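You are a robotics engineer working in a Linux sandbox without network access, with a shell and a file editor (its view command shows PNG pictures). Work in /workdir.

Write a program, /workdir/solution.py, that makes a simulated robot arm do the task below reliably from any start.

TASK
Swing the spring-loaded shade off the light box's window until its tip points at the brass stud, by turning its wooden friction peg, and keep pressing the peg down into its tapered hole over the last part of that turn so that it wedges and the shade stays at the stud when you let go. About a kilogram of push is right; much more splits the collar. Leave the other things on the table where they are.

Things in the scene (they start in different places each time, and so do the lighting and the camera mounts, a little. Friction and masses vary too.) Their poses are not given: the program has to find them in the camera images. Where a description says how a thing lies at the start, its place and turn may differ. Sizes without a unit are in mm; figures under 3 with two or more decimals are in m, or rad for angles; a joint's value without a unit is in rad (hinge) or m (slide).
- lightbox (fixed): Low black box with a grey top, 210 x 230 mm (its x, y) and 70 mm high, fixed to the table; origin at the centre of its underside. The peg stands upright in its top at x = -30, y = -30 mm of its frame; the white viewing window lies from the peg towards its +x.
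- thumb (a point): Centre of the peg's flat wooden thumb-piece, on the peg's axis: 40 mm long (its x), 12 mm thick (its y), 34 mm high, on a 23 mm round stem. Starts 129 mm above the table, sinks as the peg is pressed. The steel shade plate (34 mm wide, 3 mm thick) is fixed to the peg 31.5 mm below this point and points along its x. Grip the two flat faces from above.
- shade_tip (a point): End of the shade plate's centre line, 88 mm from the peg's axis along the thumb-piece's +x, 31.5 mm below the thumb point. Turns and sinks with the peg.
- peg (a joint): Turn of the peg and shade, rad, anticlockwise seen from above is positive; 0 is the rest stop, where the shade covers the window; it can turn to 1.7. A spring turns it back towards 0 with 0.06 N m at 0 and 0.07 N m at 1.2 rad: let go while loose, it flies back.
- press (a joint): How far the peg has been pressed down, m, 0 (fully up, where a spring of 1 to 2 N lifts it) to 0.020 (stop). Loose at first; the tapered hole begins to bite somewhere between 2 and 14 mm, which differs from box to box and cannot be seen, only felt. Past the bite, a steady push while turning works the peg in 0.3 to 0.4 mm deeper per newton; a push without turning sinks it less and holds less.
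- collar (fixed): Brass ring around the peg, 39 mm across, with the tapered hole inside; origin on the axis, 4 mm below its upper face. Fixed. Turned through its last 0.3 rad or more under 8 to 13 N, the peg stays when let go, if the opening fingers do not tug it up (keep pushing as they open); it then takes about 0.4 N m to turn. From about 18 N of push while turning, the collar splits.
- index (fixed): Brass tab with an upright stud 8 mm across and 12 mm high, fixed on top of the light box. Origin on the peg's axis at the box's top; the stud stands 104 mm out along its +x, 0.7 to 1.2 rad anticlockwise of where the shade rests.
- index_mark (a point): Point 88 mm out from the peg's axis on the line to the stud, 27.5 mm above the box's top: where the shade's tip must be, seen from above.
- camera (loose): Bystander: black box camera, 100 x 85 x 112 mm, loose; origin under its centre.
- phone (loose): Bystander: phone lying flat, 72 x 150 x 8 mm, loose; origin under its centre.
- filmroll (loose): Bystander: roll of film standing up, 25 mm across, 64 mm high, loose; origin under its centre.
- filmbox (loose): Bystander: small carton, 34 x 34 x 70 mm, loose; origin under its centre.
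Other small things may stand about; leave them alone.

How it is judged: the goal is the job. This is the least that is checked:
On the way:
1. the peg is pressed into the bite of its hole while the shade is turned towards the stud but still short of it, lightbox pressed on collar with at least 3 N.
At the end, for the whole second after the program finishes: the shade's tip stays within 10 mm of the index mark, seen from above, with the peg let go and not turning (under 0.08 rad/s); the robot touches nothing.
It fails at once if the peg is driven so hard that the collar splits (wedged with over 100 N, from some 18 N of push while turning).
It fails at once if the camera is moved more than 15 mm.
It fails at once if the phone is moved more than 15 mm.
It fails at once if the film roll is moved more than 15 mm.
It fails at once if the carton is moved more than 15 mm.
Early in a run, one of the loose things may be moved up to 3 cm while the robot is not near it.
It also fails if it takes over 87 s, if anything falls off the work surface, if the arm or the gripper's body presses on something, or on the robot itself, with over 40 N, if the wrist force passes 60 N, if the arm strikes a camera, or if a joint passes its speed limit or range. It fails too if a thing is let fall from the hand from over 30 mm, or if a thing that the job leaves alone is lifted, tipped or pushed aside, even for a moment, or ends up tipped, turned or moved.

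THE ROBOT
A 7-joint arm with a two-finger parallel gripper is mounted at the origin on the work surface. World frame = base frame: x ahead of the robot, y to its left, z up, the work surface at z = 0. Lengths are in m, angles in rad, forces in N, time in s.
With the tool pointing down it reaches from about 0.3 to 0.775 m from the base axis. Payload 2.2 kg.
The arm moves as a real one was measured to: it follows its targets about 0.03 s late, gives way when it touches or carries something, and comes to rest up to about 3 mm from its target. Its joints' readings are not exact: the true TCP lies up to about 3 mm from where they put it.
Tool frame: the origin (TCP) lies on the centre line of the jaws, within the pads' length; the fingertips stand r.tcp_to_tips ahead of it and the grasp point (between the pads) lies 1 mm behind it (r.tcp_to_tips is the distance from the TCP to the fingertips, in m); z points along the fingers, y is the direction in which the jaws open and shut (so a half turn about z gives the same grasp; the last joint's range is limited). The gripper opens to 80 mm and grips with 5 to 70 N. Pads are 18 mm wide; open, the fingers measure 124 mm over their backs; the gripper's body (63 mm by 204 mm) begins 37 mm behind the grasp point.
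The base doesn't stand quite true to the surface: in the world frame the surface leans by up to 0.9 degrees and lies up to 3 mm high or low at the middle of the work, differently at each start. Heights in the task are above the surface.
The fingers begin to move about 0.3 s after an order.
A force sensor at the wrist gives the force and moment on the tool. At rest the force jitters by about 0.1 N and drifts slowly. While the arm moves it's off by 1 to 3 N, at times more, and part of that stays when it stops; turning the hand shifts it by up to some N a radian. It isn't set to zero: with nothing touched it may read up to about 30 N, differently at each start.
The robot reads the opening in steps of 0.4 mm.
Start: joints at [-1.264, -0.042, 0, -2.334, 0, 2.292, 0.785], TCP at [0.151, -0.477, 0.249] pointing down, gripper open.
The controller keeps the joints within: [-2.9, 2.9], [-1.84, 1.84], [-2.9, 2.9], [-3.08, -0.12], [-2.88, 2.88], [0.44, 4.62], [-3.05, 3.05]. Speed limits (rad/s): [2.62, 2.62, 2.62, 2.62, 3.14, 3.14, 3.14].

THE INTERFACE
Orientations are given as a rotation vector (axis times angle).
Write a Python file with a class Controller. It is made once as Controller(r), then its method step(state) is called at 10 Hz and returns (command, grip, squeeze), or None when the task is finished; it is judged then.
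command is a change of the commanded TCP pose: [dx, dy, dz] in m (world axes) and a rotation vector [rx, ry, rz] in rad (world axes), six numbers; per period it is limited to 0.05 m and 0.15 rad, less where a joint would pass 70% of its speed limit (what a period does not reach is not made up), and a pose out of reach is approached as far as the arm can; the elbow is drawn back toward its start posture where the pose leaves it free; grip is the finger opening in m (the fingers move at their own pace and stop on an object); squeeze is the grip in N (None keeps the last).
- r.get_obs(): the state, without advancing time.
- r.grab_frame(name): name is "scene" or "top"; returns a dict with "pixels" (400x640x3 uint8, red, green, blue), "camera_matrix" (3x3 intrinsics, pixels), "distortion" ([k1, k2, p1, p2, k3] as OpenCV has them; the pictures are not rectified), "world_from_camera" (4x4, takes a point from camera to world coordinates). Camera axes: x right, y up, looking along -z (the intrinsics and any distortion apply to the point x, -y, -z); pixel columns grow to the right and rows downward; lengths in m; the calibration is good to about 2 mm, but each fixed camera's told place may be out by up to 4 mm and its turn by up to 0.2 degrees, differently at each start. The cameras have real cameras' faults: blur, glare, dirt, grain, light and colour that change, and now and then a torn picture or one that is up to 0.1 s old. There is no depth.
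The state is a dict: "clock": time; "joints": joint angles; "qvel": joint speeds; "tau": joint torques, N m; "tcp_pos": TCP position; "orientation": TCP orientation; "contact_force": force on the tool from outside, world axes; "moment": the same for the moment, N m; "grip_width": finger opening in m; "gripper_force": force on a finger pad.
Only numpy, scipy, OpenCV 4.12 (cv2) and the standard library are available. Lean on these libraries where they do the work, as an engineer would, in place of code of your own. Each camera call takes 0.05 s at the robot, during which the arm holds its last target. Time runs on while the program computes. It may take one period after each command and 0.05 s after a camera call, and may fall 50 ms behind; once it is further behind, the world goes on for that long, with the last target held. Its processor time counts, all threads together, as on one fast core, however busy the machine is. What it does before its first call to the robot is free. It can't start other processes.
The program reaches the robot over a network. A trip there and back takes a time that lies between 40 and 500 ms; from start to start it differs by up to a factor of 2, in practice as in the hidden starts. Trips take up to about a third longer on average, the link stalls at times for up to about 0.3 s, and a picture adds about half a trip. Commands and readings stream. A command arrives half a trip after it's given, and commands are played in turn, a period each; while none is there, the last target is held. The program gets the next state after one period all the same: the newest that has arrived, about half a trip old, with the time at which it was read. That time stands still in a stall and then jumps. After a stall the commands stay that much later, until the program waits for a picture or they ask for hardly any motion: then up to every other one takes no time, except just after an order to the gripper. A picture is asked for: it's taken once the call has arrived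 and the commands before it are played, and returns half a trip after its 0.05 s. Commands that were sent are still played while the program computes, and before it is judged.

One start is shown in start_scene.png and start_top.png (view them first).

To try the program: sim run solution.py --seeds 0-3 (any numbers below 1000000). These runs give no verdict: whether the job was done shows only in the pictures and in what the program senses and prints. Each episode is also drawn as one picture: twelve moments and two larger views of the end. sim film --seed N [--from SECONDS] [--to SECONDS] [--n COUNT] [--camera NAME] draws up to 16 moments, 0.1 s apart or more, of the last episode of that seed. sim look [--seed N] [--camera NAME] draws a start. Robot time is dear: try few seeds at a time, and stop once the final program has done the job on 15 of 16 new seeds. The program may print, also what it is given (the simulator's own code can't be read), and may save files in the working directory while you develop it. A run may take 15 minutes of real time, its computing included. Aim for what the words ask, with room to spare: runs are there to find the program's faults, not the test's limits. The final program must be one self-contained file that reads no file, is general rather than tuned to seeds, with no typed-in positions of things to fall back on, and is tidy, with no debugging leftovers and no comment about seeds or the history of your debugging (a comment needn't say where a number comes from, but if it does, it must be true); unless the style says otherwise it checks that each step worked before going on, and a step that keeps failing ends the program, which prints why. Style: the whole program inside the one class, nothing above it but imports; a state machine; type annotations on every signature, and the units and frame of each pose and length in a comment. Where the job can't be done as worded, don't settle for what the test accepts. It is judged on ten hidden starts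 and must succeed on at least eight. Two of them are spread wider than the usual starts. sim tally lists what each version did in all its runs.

View /workdir/start_scene.png

View /workdir/start_top.png

```bash
cd /workdir; ls -la; sim --help; sim run --help; sim look --help; sim film --help; nproc; python3 -c "import cv2,scipy,numpy,sys;print(cv2.__version__,scipy.__version__,numpy.__version__,sys.version)"
```

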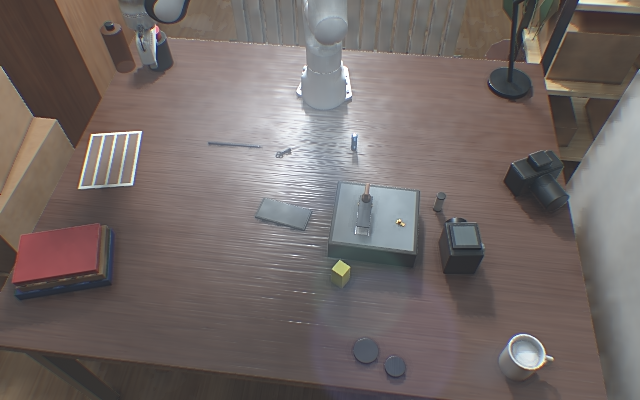

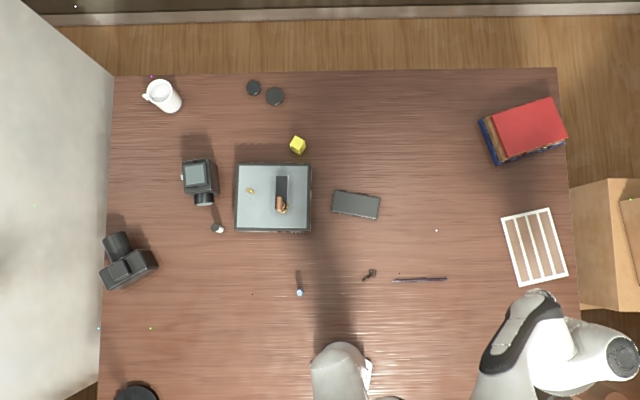

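```text
total 516
drwxr-xr-x  3 agent agent   4096 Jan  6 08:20 .
drwxr-xr-x 23 root  root    4096 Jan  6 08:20 ..
drwxr-xr-x  2 agent agent   4096 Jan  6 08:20 pics
-rw-r--r--  1 agent agent 267676 Jan  1  1970 start_scene.png
-rw-r--r--  1 agent agent 243988 Jan  1  1970 start_top.png
usage: sim [-h] {run,look,film,tally} ...

positional arguments:
  {run,look,film,tally}

options:
  -h, --help            show this help message and exit
usage: sim run [-h] [--seeds SEEDS] [--film] program

positional arguments:
  program

options:
  -h, --help     show this help message and exit
  --seeds SEEDS
  --film
usage: sim look [-h] [--seed SEED] [--camera CAMERA]

options:
  -h, --help       show this help message and exit
  --seed SEED
  --camera CAMERA
usage: sim film [-h] [--seed SEED] [--from START] [--to STOP] [--n N]
                [--camera CAMERA]

options:
  -h, --help       show this help message and exit
  --seed SEED
  --from START
  --to STOP
  --n N
  --camera CAMERA
4
4.12.0 1.16.1 2.3.5 3.13.15 (main, Aug  5 2026, 12:25:43) [GCC 15.3.0]
```

```bash
cd /workdir; mkdir -p data; cat > grab.py <<'E'
import numpy as np, pickle, time, os
class Controller:
    def __init__(s, r):
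        s.r=r
    def step(s, st):
        r=s.r
        out={'state':st,'top':[],'scene':[]}
        t=[r.get_obs()['clock']]
        for i in range(3):
            for n in ('top','scene'):
                out[n].append(r.grab_frame(n)); t.append(r.get_obs()['clock'])
        k=len(os.listdir('/workdir/data'))
        pickle.dump(out,open('/workdir/data/g%03d.pkl'%k,'wb'))
        print(k,np.round(t,2), r.tcp_to_tips)
        if k==0:
            print(st, dir(r))
            for n in ('top','scene'):
                print({a:b for a,b in out[n][0].items() if a!='pixels'})
        return None
E
sim run grab.py --seeds 0-7; ls data pics; sim tally
```

```text
seed 0: ran (2.52 s)
  peaks (forces smoothed over 0.04 s; joint_speed as a share of its limit): {'wrist_N': 0.04, 'joint_speed': 0.0}
  printed:
    1 [0.   0.15 0.35 0.56 0.76 0.96 1.17] 0.008
seed 1: ran (2.69 s)
  peaks (forces smoothed over 0.04 s; joint_speed as a share of its limit): {'wrist_N': 0.05, 'joint_speed': 0.0}
  printed:
    2 [0.   0.18 0.4  0.63 0.87 1.1  1.33] 0.008
seed 2: ran (2.44 s)
  peaks (forces smoothed over 0.04 s; joint_speed as a share of its limit): {'wrist_N': 0.06, 'joint_speed': 0.0}
  printed:
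    0 [0.   0.15 0.34 0.52 0.72 0.91 1.1 ] 0.008
    {'clock': 0.0, 'joints': array([-1.26409636e+00, -4.19073920e-02,  1.02042892e-04, -2.33596299e+00,
            3.60415670e-05,  2.29216318e+00,  7.85417007e-01]), 'qvel': array([ 0.00126717,  0.00087961,  0.00119733, -0.00184277,  0.00100895,
            0.00106069,  0.00038583]), 'tau': array([ -0.15819062, -27.06450976,  -0.19214437,  21.75178876,
             0.47799987,   2.59926828,   0.0860529 ]), 'tcp_pos': array([ 0.15078431, -0.47594246,  0.24851579]), 'orientation': array([-2.53383347e+00,  1.85530276e+00,  2.37647277e-03]), 'contact_force': array([-0.1793758 , -1.66682801, -6.61041694]), 'moment': array([ 0.03555048, -0.09385652,  0.02080056]), 'gripper_force': 0.0, 'grip_width': 0.08058} ['Unreachable', '__class__', '__delattr__', '__dict__', '__dir__', '__doc__', '__eq__', '__format__', '__ge__', '__getattribute__', '__getstate__', '__gt__', '__hash__', '__init__', '__init_subclass__', '__le__', '__lt__', '__module__', '__ne__', '__new__', '__reduce__', '__reduce_ex__', '__repr__', '__setattr__', '__sizeof__', '__str__', '__subclasshook__', '__weakref__', 'get_obs', 'grab_frame', 'tcp_to_tips']
    {'camera_matrix': array([[391.97,   0.  , 324.31],
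           [  0.  , 391.51, 203.04],
           [  0.  ,   0.  ,   1.  ]]), 'distortion': array([-5.293e-02,  5.821e-02,  7.000e-05,  2.400e-04, -1.911e-02]), 'world_from_camera': array([[ 0.01472937,  0.98763214, -0.15609551,  0.31853971],
           [-0.99974328,  0.0172347 ,  0.01470866,  0.05139801],
           [ 0.01721701,  0.15583879,  0.98763244,  1.25804748],
           [ 0.        ,  0.        ,  0.        ,  1.        ]])}
    {'camera_matrix': array([[513.88888889,   0.        , 319.5       ],
           [  0.        , 513.88888889, 199.5       ],
           [  0.        ,   0.        ,   1.        ]]), 'distortion': array([0., 0., 0., 0., 0.]), 'world_from_camera': array([[-0.16269691, -0.81084423,  0.56219334,  1.27779431],
           [ 0.98667046, -0.13177778,  0.09547781,  0.16600147],
           [-0.00333304,  0.57023351,  0.82147589,  1.22036171],
           [ 0.        ,  0.        ,  0.        ,  1.        ]])}
seed 3: ran (2.63 s)
  peaks (forces smoothed over 0.04 s; joint_speed as a share of its limit): {'wrist_N': 0.04, 'joint_speed': 0.0}
  printed:
    3 [0.   0.17 0.38 0.61 0.83 1.05 1.27] 0.008
seed 4: ran (2.36 s)
  peaks (forces smoothed over 0.04 s; joint_speed as a share of its limit): {'wrist_N': 0.05, 'joint_speed': 0.0}
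  printed:
    4 [0.   0.13 0.32 0.49 0.67 0.84 1.02] 0.008
seed 5: ran (2.52 s)
  peaks (forces smoothed over 0.04 s; joint_speed as a share of its limit): {'wrist_N': 0.07, 'joint_speed': 0.0}
  printed:
    5 [0.   0.15 0.36 0.56 0.76 0.97 1.17] 0.008
seed 6: ran (2.96 s)
  peaks (forces smoothed over 0.04 s; joint_speed as a share of its limit): {'wrist_N': 0.07, 'joint_speed': 0.0}
  printed:
    6 [0.   0.2  0.48 0.76 1.03 1.31 1.58] 0.008
seed 7: ran (2.97 s)
  peaks (forces smoothed over 0.04 s; joint_speed as a share of its limit): {'wrist_N': 0.06, 'joint_speed': 0.0}
  printed:
    7 [0.   0.2  0.48 0.76 1.04 1.32 1.59] 0.008
8 run
data:
g000.pkl
g001.pkl
g002.pkl
g003.pkl
g004.pkl
g005.pkl
g006.pkl
g007.pkl

pics:
version 1, grab.py: 8 runs, on seeds 0-7; peak wrist force 0 N, highest fall 0 mm, largest shift of a thing to be left alone 0 mm
The program as it stands hasn't run.
```

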